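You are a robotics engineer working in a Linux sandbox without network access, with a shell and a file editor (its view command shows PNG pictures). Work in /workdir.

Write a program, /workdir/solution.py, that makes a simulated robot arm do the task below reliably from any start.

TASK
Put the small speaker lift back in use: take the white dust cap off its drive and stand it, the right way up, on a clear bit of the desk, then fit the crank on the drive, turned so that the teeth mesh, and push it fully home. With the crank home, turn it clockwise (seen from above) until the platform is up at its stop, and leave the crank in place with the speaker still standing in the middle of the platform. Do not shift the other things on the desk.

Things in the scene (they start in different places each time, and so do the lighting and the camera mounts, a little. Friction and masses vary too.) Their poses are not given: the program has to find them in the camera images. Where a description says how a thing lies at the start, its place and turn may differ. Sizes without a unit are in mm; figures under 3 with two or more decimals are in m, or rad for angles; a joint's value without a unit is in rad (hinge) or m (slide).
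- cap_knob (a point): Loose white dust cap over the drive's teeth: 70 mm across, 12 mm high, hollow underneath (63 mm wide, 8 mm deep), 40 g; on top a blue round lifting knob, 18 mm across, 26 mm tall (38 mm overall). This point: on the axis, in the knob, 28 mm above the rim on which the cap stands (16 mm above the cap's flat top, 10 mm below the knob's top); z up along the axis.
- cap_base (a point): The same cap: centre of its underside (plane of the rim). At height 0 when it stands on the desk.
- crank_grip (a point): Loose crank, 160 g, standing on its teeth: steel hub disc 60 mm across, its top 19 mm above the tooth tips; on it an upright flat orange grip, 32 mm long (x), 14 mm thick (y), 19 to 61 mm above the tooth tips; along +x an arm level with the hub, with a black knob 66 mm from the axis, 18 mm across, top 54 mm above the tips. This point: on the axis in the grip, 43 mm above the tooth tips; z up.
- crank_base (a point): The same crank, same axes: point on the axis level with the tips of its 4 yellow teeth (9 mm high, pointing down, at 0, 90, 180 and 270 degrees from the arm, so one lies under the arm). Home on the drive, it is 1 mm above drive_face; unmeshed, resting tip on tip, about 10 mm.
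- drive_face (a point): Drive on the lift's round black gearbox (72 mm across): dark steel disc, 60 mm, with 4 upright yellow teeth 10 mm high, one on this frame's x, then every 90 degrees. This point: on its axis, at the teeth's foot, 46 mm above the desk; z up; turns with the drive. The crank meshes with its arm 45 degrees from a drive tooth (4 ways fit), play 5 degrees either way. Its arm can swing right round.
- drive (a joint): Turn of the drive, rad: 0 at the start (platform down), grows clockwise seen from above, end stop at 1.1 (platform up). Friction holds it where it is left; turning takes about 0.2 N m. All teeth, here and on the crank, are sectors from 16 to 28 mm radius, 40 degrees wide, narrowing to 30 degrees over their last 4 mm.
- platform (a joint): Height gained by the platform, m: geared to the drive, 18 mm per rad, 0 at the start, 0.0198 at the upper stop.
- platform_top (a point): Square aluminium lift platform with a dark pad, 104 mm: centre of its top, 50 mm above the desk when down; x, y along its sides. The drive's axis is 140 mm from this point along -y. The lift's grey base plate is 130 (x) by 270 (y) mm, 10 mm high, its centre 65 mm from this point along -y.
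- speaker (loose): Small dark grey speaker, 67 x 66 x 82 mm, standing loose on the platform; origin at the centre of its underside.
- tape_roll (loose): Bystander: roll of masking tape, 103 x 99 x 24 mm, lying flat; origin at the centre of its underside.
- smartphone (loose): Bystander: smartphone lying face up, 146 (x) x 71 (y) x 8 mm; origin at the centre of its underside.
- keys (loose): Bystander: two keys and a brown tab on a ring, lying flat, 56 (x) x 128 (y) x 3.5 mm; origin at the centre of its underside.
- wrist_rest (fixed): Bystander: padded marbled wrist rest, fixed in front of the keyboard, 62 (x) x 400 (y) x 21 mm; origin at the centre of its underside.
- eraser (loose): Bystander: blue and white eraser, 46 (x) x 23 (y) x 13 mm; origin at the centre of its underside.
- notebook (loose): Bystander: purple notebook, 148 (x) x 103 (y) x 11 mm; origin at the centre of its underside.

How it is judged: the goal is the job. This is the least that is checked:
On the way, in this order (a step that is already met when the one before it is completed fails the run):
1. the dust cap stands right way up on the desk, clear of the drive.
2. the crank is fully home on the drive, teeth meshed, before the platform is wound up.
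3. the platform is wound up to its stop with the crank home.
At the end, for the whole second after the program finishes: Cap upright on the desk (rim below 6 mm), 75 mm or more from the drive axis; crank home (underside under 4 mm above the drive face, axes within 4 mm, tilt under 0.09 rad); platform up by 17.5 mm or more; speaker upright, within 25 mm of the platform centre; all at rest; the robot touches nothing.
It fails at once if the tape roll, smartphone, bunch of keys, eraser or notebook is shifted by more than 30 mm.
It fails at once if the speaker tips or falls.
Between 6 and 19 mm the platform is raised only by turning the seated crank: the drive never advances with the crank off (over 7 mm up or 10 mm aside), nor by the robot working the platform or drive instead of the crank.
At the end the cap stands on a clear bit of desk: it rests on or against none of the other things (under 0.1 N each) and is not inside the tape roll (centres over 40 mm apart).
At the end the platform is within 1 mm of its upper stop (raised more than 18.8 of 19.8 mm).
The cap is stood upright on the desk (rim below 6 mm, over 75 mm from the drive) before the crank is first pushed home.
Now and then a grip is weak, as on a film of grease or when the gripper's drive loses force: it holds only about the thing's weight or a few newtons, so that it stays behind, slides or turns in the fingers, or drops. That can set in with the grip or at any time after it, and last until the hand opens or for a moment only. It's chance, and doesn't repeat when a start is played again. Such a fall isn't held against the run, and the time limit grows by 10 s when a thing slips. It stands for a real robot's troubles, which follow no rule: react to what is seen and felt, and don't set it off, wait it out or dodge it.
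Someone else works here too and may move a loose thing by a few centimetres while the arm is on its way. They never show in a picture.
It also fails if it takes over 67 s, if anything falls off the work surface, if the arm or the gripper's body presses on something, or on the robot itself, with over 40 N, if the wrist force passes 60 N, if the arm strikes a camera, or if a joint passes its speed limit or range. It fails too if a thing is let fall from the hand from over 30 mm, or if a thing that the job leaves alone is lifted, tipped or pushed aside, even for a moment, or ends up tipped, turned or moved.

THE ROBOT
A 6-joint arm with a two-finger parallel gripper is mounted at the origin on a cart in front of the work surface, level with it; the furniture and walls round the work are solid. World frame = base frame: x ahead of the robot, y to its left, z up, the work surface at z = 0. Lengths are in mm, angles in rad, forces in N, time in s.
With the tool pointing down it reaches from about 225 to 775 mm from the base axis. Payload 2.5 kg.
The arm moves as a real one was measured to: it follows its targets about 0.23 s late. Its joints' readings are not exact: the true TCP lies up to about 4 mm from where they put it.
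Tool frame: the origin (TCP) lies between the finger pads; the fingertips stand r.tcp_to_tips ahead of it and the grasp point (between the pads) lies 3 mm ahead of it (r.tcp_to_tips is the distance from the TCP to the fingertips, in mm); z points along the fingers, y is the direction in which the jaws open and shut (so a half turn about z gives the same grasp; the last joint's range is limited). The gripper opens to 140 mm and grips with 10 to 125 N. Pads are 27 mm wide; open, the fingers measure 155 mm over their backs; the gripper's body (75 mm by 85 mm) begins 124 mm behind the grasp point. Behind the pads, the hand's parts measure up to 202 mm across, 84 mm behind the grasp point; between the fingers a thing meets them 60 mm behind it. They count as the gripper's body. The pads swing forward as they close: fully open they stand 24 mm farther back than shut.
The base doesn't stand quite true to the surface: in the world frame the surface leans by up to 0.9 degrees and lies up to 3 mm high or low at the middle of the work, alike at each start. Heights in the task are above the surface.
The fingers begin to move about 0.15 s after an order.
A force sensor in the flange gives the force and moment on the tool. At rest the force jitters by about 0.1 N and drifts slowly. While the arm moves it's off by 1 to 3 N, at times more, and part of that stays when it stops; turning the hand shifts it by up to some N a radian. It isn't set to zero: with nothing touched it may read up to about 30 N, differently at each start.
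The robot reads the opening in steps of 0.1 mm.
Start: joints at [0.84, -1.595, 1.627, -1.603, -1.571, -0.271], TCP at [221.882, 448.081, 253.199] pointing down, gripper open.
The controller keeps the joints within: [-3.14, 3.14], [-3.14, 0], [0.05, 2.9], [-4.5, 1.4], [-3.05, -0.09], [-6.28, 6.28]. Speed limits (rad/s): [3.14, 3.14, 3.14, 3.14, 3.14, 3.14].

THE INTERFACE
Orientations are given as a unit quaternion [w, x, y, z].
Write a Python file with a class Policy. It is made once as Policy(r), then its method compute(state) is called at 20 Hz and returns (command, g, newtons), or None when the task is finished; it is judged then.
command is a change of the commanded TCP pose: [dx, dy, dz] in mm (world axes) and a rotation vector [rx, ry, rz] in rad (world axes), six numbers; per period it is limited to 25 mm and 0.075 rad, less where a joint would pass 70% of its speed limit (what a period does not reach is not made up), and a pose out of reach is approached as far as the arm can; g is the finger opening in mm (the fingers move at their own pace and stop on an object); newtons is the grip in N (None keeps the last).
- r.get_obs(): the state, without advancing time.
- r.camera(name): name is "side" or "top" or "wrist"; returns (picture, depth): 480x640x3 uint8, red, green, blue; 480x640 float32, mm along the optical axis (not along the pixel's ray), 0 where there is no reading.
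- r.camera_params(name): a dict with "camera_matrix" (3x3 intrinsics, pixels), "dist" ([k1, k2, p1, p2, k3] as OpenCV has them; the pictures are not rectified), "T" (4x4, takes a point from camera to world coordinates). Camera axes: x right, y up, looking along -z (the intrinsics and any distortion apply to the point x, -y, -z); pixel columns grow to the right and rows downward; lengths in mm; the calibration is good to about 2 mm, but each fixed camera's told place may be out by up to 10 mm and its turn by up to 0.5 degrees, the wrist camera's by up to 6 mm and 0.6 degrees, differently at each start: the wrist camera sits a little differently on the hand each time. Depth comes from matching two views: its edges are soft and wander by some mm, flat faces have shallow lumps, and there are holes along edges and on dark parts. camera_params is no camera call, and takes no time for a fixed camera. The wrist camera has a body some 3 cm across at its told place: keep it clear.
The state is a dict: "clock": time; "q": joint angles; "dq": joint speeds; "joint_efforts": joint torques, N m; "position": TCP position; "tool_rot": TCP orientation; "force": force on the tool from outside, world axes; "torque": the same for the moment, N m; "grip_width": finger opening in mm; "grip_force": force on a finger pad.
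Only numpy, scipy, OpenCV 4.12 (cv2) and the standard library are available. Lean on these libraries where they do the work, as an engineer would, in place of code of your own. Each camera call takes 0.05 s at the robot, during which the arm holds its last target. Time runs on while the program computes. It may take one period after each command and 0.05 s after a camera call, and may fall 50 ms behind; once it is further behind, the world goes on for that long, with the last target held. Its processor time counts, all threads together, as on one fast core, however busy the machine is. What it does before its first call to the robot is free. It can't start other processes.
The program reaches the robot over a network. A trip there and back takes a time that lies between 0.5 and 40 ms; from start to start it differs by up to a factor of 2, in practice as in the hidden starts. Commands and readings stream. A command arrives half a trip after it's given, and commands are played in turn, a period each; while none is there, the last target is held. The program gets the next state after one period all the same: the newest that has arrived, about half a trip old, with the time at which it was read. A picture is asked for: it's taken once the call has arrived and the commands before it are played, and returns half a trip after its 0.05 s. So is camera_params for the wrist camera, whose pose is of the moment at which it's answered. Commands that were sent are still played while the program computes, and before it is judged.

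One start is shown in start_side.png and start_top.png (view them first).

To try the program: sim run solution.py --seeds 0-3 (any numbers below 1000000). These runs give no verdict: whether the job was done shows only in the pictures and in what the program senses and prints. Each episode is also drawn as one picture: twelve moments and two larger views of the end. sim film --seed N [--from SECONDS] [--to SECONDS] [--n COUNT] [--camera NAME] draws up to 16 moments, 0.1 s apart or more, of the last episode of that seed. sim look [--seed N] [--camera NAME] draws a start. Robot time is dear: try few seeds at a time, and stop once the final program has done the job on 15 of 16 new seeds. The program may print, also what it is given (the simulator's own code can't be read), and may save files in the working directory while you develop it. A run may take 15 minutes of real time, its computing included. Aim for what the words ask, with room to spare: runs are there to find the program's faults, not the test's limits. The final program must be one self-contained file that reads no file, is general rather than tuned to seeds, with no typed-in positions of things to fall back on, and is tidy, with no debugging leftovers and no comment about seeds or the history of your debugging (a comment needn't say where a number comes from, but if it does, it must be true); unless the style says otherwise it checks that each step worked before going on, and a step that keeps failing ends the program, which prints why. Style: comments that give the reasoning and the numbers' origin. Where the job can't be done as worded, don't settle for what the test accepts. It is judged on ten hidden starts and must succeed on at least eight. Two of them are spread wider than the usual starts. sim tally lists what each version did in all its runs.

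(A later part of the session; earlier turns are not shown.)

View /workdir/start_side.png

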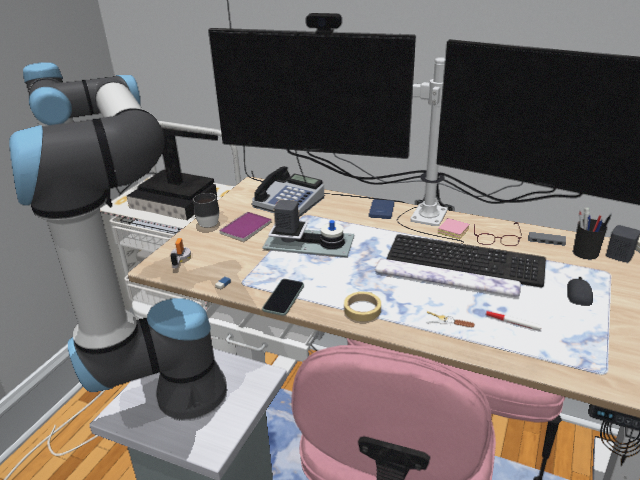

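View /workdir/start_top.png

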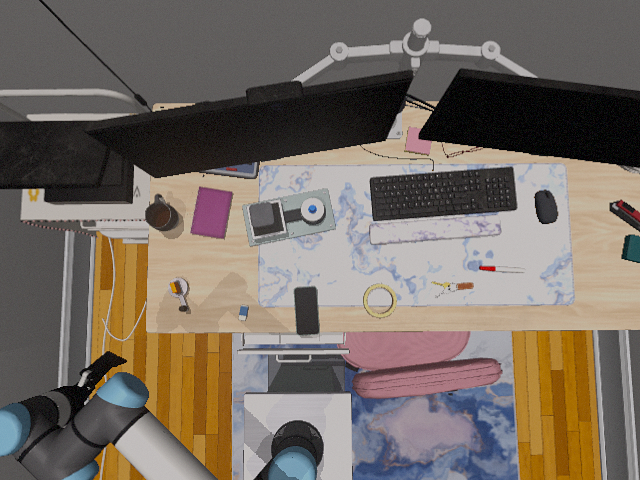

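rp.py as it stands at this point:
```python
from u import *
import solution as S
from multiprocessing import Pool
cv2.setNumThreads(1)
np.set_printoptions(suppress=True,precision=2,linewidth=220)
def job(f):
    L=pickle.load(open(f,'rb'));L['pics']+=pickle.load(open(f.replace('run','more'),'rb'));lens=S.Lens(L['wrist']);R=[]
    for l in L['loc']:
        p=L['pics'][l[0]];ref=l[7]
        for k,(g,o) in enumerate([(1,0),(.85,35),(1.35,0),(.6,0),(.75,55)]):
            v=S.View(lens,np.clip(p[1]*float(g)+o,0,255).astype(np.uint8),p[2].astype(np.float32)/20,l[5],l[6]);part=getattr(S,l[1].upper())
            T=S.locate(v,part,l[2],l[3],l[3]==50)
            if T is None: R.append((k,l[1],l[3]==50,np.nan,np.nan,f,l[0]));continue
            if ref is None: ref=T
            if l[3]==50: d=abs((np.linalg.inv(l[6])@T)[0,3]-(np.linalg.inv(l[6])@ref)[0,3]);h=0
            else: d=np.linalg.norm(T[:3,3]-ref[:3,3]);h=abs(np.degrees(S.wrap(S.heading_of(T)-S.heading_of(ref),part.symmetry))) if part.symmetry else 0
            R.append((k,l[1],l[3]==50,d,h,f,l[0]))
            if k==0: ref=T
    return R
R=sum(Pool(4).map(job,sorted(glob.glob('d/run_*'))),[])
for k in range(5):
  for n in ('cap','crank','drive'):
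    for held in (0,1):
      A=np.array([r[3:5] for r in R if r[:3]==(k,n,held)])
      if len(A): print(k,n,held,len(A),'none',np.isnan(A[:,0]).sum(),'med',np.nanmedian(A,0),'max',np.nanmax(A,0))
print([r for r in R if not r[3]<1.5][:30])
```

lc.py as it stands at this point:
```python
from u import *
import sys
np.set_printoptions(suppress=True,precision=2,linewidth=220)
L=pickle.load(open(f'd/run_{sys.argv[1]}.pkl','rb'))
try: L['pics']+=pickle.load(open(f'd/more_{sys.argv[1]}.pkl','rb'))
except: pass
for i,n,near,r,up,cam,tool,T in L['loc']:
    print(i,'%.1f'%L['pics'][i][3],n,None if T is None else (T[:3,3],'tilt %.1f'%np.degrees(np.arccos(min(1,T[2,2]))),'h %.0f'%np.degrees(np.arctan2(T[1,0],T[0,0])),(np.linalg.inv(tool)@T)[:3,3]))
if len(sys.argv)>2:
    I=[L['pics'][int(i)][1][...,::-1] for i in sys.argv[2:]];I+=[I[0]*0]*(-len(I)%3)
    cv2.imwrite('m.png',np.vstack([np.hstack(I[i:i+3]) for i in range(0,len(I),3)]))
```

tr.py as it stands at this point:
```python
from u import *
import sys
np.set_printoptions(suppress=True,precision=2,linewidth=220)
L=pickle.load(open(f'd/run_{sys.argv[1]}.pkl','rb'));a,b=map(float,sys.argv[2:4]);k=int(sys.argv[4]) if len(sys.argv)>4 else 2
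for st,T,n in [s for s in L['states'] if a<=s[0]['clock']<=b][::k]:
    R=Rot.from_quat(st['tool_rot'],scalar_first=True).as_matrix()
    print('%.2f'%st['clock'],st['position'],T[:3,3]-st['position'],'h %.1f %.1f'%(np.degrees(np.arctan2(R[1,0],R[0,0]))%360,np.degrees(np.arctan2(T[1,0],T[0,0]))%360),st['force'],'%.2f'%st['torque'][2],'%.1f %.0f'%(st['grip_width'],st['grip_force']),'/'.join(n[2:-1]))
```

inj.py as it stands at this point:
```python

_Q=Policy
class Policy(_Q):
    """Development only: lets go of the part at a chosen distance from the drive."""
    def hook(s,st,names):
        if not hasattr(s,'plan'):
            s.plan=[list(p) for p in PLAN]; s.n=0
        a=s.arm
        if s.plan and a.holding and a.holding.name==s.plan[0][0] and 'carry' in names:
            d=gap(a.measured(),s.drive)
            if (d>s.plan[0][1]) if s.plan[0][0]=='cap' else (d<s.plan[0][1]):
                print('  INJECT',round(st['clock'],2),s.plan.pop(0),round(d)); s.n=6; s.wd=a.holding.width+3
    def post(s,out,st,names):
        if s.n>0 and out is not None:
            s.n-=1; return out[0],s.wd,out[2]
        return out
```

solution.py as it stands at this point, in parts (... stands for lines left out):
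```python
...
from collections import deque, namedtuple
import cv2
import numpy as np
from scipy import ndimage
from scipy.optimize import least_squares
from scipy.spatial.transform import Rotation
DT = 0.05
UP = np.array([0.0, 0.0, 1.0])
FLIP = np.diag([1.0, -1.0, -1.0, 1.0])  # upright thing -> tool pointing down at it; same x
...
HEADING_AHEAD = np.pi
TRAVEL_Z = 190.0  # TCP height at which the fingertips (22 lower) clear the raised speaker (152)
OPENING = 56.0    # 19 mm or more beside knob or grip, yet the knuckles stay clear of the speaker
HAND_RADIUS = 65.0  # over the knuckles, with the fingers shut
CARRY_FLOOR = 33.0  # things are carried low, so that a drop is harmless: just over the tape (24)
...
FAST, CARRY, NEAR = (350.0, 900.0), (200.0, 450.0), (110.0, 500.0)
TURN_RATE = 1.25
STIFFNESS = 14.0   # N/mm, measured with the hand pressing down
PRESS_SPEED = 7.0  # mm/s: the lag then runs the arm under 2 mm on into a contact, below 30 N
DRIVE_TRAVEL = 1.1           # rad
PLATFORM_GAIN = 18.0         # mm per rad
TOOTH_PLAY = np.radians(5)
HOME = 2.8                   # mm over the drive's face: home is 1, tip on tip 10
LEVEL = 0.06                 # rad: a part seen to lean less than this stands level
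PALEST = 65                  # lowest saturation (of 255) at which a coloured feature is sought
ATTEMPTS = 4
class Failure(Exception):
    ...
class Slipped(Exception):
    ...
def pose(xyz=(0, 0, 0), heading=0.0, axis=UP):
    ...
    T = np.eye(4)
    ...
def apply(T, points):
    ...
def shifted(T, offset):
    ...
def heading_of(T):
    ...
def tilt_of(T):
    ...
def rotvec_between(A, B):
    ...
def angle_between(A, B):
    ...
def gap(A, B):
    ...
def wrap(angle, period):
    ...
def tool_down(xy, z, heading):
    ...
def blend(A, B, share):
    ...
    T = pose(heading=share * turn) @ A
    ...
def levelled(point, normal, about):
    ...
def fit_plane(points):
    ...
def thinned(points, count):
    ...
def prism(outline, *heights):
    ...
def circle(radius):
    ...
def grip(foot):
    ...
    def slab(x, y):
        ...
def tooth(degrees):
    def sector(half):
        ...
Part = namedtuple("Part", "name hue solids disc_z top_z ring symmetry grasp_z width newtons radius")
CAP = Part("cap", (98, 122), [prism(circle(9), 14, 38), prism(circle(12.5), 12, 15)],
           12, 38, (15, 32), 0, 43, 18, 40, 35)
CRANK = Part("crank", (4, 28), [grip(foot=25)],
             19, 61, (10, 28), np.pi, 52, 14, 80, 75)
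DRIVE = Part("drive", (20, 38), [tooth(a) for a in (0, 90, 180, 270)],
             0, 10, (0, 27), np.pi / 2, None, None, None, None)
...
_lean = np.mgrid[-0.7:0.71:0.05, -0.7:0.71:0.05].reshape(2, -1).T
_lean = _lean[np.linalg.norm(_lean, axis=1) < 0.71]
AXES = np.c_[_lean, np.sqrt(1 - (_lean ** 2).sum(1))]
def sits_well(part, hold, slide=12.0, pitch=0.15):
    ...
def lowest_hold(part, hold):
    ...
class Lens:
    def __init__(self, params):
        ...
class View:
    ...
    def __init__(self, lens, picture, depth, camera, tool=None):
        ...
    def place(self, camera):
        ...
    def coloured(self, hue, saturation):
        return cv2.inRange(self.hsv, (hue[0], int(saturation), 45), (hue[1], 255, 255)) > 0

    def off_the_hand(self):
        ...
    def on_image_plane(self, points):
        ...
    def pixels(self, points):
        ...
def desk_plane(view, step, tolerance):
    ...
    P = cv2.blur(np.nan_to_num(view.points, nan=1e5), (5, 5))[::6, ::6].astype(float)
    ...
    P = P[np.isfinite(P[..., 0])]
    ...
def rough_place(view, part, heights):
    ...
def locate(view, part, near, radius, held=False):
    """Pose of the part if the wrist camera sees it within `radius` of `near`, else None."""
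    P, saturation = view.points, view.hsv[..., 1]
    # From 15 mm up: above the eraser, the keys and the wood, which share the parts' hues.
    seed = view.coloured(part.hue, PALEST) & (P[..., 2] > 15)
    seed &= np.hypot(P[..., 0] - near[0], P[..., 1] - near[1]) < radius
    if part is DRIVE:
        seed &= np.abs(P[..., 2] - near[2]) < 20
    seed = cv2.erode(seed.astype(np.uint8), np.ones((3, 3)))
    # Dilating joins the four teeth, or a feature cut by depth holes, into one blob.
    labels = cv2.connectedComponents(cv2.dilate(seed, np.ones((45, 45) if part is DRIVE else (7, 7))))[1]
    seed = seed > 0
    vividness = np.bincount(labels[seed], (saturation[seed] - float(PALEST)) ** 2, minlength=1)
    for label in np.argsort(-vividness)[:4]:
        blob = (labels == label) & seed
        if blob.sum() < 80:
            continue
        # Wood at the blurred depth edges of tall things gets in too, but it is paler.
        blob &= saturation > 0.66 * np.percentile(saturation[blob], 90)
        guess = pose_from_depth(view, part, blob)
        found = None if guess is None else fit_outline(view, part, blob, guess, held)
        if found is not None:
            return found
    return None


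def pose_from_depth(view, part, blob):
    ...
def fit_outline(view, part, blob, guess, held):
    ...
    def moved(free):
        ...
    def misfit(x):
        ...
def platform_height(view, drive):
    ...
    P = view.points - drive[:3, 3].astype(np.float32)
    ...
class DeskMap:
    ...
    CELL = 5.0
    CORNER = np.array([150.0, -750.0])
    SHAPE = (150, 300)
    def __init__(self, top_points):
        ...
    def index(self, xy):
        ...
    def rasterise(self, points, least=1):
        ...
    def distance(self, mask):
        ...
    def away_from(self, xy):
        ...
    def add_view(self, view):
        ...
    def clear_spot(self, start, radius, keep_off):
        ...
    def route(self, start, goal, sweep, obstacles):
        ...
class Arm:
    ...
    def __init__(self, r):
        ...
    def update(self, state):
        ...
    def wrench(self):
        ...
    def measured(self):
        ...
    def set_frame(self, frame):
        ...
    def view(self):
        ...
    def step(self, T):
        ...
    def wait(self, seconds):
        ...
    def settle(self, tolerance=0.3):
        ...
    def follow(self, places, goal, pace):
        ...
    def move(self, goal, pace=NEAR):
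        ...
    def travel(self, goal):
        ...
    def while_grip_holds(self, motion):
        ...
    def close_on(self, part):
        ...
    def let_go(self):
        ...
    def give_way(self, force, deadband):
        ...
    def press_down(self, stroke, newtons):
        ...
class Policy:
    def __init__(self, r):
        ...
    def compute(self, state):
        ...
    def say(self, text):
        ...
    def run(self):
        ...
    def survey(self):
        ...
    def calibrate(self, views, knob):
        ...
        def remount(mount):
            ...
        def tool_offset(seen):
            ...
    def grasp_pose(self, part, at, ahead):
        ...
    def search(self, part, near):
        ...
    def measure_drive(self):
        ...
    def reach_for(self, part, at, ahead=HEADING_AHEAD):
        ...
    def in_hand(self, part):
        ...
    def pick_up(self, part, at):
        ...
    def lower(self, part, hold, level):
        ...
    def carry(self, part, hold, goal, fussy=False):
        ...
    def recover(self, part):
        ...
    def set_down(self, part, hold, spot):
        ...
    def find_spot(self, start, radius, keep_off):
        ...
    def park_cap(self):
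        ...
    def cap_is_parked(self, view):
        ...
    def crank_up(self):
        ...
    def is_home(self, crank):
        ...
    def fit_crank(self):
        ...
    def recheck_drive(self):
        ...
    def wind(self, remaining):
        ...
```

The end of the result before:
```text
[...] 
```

```bash
cd /workdir; sed -i 's/saturation > 0.66 \* np.percentile(saturation\[blob\], 90)/saturation > 0.58 * np.percentile(saturation[blob], 85)/; s/int(saturation), 45)/int(saturation), 38)/' solution.py; OMP_NUM_THREADS=1 python3 rp.py | head -25 | grep -E "^(0|3|4)"; rm d/run* d/more*
sed -i 's/s.n=6; s.wd=a.holding.width+3/s.n=11; s.wd=a.holding.width+8/' inj.py
python3 mkdev.py False i2.py; cp dev.py devD.py; (cat inj.py; echo "PLAN=[('crank',110)]") > i1.py; python3 mkdev.py False i1.py; cp dev.py devB.py; (cat inj.py; echo "PLAN=[('cap',2)]") > i1.py; python3 mkdev.py False i1.py; cp dev.py devA.py
sim run devD.py --seeds 49; sim run devB.py --seeds 50,51; sim run devA.py --seeds 52,53
```

```text
0 cap 0 46 none 0 med [0.03 0.  ] max [17.04  0.  ]
0 cap 1 16 none 0 med [0.02 0.  ] max [0.11 0.  ]
0 crank 0 39 none 0 med [0.19 0.46] max [1.38 2.36]
0 crank 1 28 none 0 med [0.11 0.  ] max [0.51 0.  ]
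0 drive 0 6 none 0 med [0.07 0.08] max [0.12 0.18]
3 cap 0 46 none 0 med [0.01 0.  ] max [0.06 0.  ]
3 cap 1 16 none 0 med [0.01 0.  ] max [0.22 0.  ]
3 crank 0 39 none 0 med [0.02 0.03] max [0.13 0.33]
3 crank 1 28 none 0 med [0.02 0.  ] max [0.21 0.  ]
3 drive 0 6 none 0 med [0.02 0.01] max [0.05 0.11]
4 cap 0 46 none 1 med [0.03 0.  ] max [0.19 0.  ]
4 cap 1 16 none 0 med [0.05 0.  ] max [0.14 0.  ]
4 crank 0 39 none 0 med [0.13 0.22] max [2.99 2.58]
4 crank 1 28 none 0 med [0.1 0. ] max [0.42 0.  ]
4 drive 0 6 none 0 med [0.09 0.09] max [0.14 0.15]
seed 49: ran (39.25 s, 0.37 s of it while the program computed)
  peaks (forces smoothed over 0.04 s; joint_speed as a share of its limit): {'wrist_N': 21.17, 'joint_speed': 0.44}; upsets: ['crank was moved 26 mm at 17.3 s']
  printed:
    log 221461712
     14.3 s  the cap stands on the desk
      INJECT wrong drive
     26.7 s  the crank stopped 9.3 mm over the face: looking at the drive again
     33.0 s  the crank is pushed home, 0.5 mm over the drive's face
     37.9 s  the crank is home, the platform up by 19.8 mm
     37.9 s  done
    mount [-3.08 -3.08  0.  ] [-0.1   0.24 -0.  ] desk [-0.82 -0.32]
seed 49 drawn, picture: /workdir/pics/film_33_49.png
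1 run
seed 50: ran (44.58 s, 0.23 s of it while the program computed)
  peaks (forces smoothed over 0.04 s; joint_speed as a share of its limit): {'wrist_N': 17.41, 'joint_speed': 0.46}
  printed:
    log 221567306
     13.9 s  the cap stands on the desk
      INJECT 23.73 ['crank', 110] 101
      WEAK 23.93 crank 0 fit_crank/carry/while_grip_holds
     25.0 s  the grip on the crank gave a little
     25.0 s  putting the crank down for a new grip
     38.3 s  the crank is pushed home, 0.7 mm over the drive's face
     43.2 s  the crank is home, the platform up by 19.9 mm
     43.2 s  done
    mount [ 0.23 -3.96  0.  ] [-0.3   0.03  0.  ] desk [-0.82 -0.34]
seed 51: ran (36.63 s, 0.43 s of it while the program computed)
  peaks (forces smoothed over 0.04 s; joint_speed as a share of its limit): {'wrist_N': 15.75, 'joint_speed': 0.44}
  printed:
    log 221567540
     14.2 s  the cap stands on the desk
     35.3 s  stopped: the hand can't be lined up with the crank
    mount [-0.43  0.26  0.  ] [-0.31 -0.28  0.  ] desk [-0.82 -0.31]
seed 50 drawn, picture: /workdir/pics/film_35_50.png
seed 51 drawn, picture: /workdir/pics/film_35_51.png
2 run
seed 52: ran (41.67 s, 0.32 s of it while the program computed)
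  peaks (forces smoothed over 0.04 s; joint_speed as a share of its limit): {'wrist_N': 17.7, 'joint_speed': 0.47}
  printed:
    log 221691173
      INJECT 9.23 ['cap', 2] 3
      WEAK 9.43 cap 0 set_down/carry/while_grip_holds
     10.1 s  the grip on the cap gave a little
     10.1 s  the cap slipped out of the fingers
     11.9 s  the cap is not standing clear: moving it again
     21.2 s  the cap stands on the desk
     35.4 s  the crank is pushed home, 0.8 mm over the drive's face
     40.3 s  the crank is home, the platform up by 20.6 mm
     40.3 s  done
    mount [ 3.63 -0.5   0.  ] [-0.12  0.26  0.  ] desk [-0.83 -0.33]
seed 53: ran (35.6 s, 0.62 s of it while the program computed)
  peaks (forces smoothed over 0.04 s; joint_speed as a share of its limit): {'wrist_N': 10.91, 'joint_speed': 0.5}
  printed:
    log 221691459
      INJECT 9.07 ['cap', 2] 3
      WEAK 9.28 cap 0 set_down/carry/while_grip_holds
      9.9 s  the grip on the cap gave a little
      9.9 s  the cap slipped out of the fingers
     11.8 s  the cap is not standing clear: moving it again
     17.8 s  no firm grip on the cap: gripping again
      WEAK 21.19 cap 7 pick_up/lower/press_down/step
     22.7 s  no firm grip on the cap: gripping again
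      WEAK 25.62 cap 12 pick_up/move/follow/step
     28.2 s  no firm grip on the cap: gripping again
     34.0 s  no firm grip on the cap: gripping again
     34.3 s  stopped: the cap keeps slipping
    mount [-0.67 -0.27  0.  ] [-0.19 -0.2   0.  ] desk [-0.83 -0.32]
seed 52 drawn, picture: /workdir/pics/film_37_52.png
seed 53 drawn, picture: /workdir/pics/film_37_53.png
2 run
```

```bash
cd /workdir; python3 lc.py 221567540 10 11 12 13 14 15| tail -n +9; cp m.png m2.png; python3 lc.py 221691459 7 9 10 11 12 13 14 15 16| tail -n +6; python3 lc.py 221691173 | sed -n 6,16p;  python3 tr.py 221691459 14 18 3
```

View /workdir/m2.png

View /workdir/m.png

```text
9 16.1 drive (array([ 641.38, -110.56,   46.28]), 'tilt 0.0', 'h 9', array([-0.63,  0.29, 79.82]))
10 18.8 crank (array([564.47, 422.98,  -0.9 ]), 'tilt 0.4', 'h 83', array([  1.43,   8.22, 190.89]))
11 20.6 crank None
12 21.9 crank (array([564.34, 422.47,  -0.89]), 'tilt 0.2', 'h 84', array([  0.53,   0.08, 190.76]))
13 23.3 crank None
14 24.6 crank (array([564.49, 422.3 ,  -0.79]), 'tilt 0.4', 'h 84', array([  0.17,  -0.15, 190.68]))
15 26.0 crank None
16 27.3 crank (array([564.58, 422.44,  -0.9 ]), 'tilt 0.2', 'h 85', array([ -0.13,  -0.06, 190.78]))
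17 28.6 crank None
18 29.9 crank (array([564.56, 422.51,  -0.91]), 'tilt 0.1', 'h 85', array([ -0.07,   0.04, 190.78]))
19 31.3 crank None
20 32.6 crank (array([564.54, 422.35,  -0.83]), 'tilt 0.3', 'h 85', array([  0.18,   0.03, 190.7 ]))
21 33.9 crank None
22 35.3 crank (array([564.6 , 422.73,  -0.76]), 'tilt 0.4', 'h 85', array([ -0.38,  -0.02, 190.63]))
5 8.6 cap (array([530.18,  37.01,  60.92]), 'tilt 0.1', 'h -180', array([ 0.  ,  0.  , 43.22]))
6 9.9 cap (array([556.41,  -8.4 ,  32.21]), 'tilt 37.4', 'h 180', array([28.21, -0.  , 77.  ]))
7 11.7 cap (array([564.26,  12.93,  33.76]), 'tilt 44.3', 'h 6', array([ 20.46,  21.35, 156.08]))
9 13.2 cap (array([564.15,  13.13,  33.67]), 'tilt 44.4', 'h 7', array([30.15,  0.19, 60.01]))
10 14.2 cap (array([564.29,  13.2 ,  33.57]), 'tilt 44.3', 'h 7', array([29.97,  0.11, 31.07]))
11 15.2 cap (array([564.4 ,  13.05,  46.68]), 'tilt 44.2', 'h 162', array([29.84,  0.  , 30.98]))
12 19.1 cap (array([564.23,  12.89,  33.9 ]), 'tilt 44.5', 'h 7', array([30.  , -0.31, 59.34]))
13 20.1 cap (array([564.34,  13.1 ,  33.8 ]), 'tilt 44.3', 'h 6', array([30.11,  0.23, 30.99]))
14 21.1 cap (array([564.6 ,  12.77,  46.8 ]), 'tilt 43.9', 'h 162', array([29.77,  0.  , 31.02]))
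15 24.0 cap (array([565.08,  12.6 ,  33.93]), 'tilt 44.7', 'h 7', array([29.17, -0.24, 59.54]))
16 25.0 cap (array([565.35,  12.61,  33.55]), 'tilt 44.3', 'h 7', array([29.95,  0.1 , 31.22]))
17 26.1 cap (array([565.14,  12.59,  43.86]), 'tilt 44.5', 'h 162', array([30.18,  0.  , 33.92]))
18 29.4 cap (array([565.24,  12.52,  34.12]), 'tilt 44.8', 'h 7', array([30.13, -0.13, 59.06]))
19 30.4 cap (array([565.34,  12.56,  33.79]), 'tilt 44.4', 'h 7', array([30.19,  0.07, 31.09]))
20 31.4 cap (array([565.29,  12.5 ,  47.03]), 'tilt 44.4', 'h 161', array([30.24, -0.  , 30.87]))
5 8.8 cap (array([578.11, -57.01,  60.95]), 'tilt 0.1', 'h -180', array([-0.07,  0.  , 43.2 ]))
6 10.1 cap (array([ 540.27, -120.98,    6.53]), 'tilt 3.7', 'h 180', array([  6.84,   0.  , 102.56]))
7 11.9 cap (array([ 541.  , -125.06,    6.57]), 'tilt 10.8', 'h -0', array([  6.24,  -4.05, 183.28]))
9 13.8 cap (array([ 541.15, -124.49,    6.38]), 'tilt 11.4', 'h -0', array([-0.52,  0.07, 72.4 ]))
10 14.8 cap (array([ 541.19, -124.39,    6.3 ]), 'tilt 11.0', 'h -0', array([-0.1 , -0.02, 43.38]))
11 15.8 cap (array([ 541.21, -124.37,   19.43]), 'tilt 11.2', 'h -109', array([-0.1 ,  0.  , 43.18]))
12 18.0 cap (array([ 702.07, -147.39,   32.89]), 'tilt 0.0', 'h -109', array([-0.09,  0.  , 43.21]))
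13 21.2 cap (array([ 702.61, -147.62,    0.13]), 'tilt 0.1', 'h -0', array([  0.16,  -0.09, 112.41]))
15 23.1 drive (array([578.52, -56.7 ,  46.02]), 'tilt 0.0', 'h 28', array([-0.4 ,  0.21, 79.98]))
16 25.2 crank (array([ 463.25, -360.54,    0.02]), 'tilt 0.4', 'h -63', array([  3.83,  -1.87, 189.97]))
17 27.4 crank (array([ 462.87, -359.85,   -0.33]), 'tilt 0.2', 'h -62', array([ 0.73,  0.32, 95.43]))
14.01 [591.74   3.32  65.21] [ 0.05  0.01 -1.05] h 161.7 161.7 [10.72  5.2  -4.24] 0.10 56.0 0 pick_up/reach_for/settle
14.22 [591.78   3.33  64.32] [ 0.01  0.   -0.16] h 161.7 161.7 [11.16  5.22 -4.24] 0.11 56.0 0 pick_up/close_on/wait
14.38 [591.79   3.33  64.21] [-0.   -0.   -0.04] h 161.7 161.7 [11.27  5.28 -4.48] 0.12 48.1 0 pick_up/close_on/wait
14.53 [591.86   3.31  64.25] [-0.07  0.02 -0.09] h 161.7 161.7 [10.73  5.43 -2.87] 0.11 15.3 39 pick_up/close_on/wait
14.68 [591.85   3.32  64.29] [-0.1   0.    2.35] h 161.7 161.7 [10.91  5.53 -3.69] 0.11 15.3 39 pick_up/move/follow
14.82 [591.65   3.33  65.99] [-0.03 -0.07 10.45] h 161.7 161.7 [11.55  5.17 -4.32] 0.12 15.3 39 pick_up/move/follow
14.97 [591.68   3.26  72.18] [-0.1  -0.01  5.98] h 161.7 161.7 [11.08  5.52 -3.8 ] 0.10 15.3 39 pick_up/settle
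15.12 [591.67   3.25  76.27] [-0.08  0.    1.9 ] h 161.7 161.7 [11.02  4.54 -4.1 ] 0.12 15.3 39 pick_up/settle
15.34 [591.6    3.25  77.82] [-0.    0.   -0.36] h 161.7 161.7 [10.9   5.4  -4.28] 0.12 15.3 39 pick_up/lower/press_down
15.49 [591.59   3.26  77.62] [ 0.02  0.   -1.21] h 161.7 161.7 [11.44  5.1  -4.39] 0.12 15.3 39 pick_up/lower/press_down
15.64 [591.59   3.27  76.83] [ 0.04 -0.   -1.47] h 161.7 161.7 [10.77  5.39 -4.65] 0.11 15.3 39 pick_up/lower/press_down
15.79 [591.6    3.27  75.86] [ 0.04  0.   -1.54] h 161.7 161.7 [11.06  5.65 -4.75] 0.09 15.3 39 pick_up/lower/press_down
15.94 [591.61   3.28  74.82] [ 0.05 -0.   -1.56] h 161.7 161.7 [10.66  5.66 -4.78] 0.10 15.3 39 pick_up/lower/press_down
16.09 [591.63   3.28  73.78] [ 0.05  0.   -1.57] h 161.7 161.7 [10.97  5.64 -4.07] 0.10 15.3 39 pick_up/lower/press_down
16.24 [591.64   3.29  72.73] [ 0.05  0.   -1.57] h 161.7 161.7 [11.52  5.27 -4.1 ] 0.12 15.3 39 pick_up/lower/press_down
16.39 [591.66   3.3   71.68] [ 0.05 -0.   -1.57] h 161.7 161.7 [11.87  5.35 -4.07] 0.12 15.3 39 pick_up/lower/press_down
16.54 [591.67   3.3   70.63] [ 0.05 -0.   -1.57] h 161.7 161.7 [11.34  5.25 -4.51] 0.12 15.3 39 pick_up/lower/press_down
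16.69 [591.69   3.31  69.58] [ 0.05 -0.   -1.57] h 161.7 161.7 [11.8   5.34 -4.22] 0.12 15.3 39 pick_up/lower/press_down
16.84 [591.7    3.31  68.53] [ 0.05  0.   -1.57] h 161.7 161.7 [11.34  5.62 -4.55] 0.10 15.3 39 pick_up/lower/press_down
16.99 [591.72   3.31  67.48] [ 0.05  0.   -1.57] h 161.7 161.7 [10.97  5.36 -4.03] 0.11 15.3 39 pick_up/lower/press_down
17.14 [591.73   3.33  66.43] [ 0.04  0.   -1.57] h 161.7 161.7 [11.24  4.93 -3.61] 0.12 15.3 39 pick_up/lower/press_down
17.29 [591.75   3.33  65.38] [ 0.05  0.01 -1.57] h 161.7 161.7 [11.18  4.75 -3.59] 0.13 15.3 39 pick_up/lower/press_down
17.44 [591.77   3.33  64.34] [ 0.04  0.01 -1.58] h 161.7 161.7 [10.98  5.03 -2.31] 0.11 15.3 39 pick_up/lower/press_down
17.59 [592.18   3.23  63.9 ] [-0.39  0.11 -0.07] h 161.7 161.7 [9.4  4.76 6.7 ] 0.12 15.3 40 pick_up/lower/press_down
17.74 [592.2    3.22  63.97] [-0.4   0.11 -0.14] h 161.7 161.7 [9.48 5.47 4.17] 0.11 15.3 40 pick_up/lower/press_down/wait
17.89 [592.05   3.26  64.09] [-0.25  0.07 -0.25] h 161.7 161.7 [10.54  5.29  1.03] 0.12 15.3 40 pick_up/let_go/wait
```

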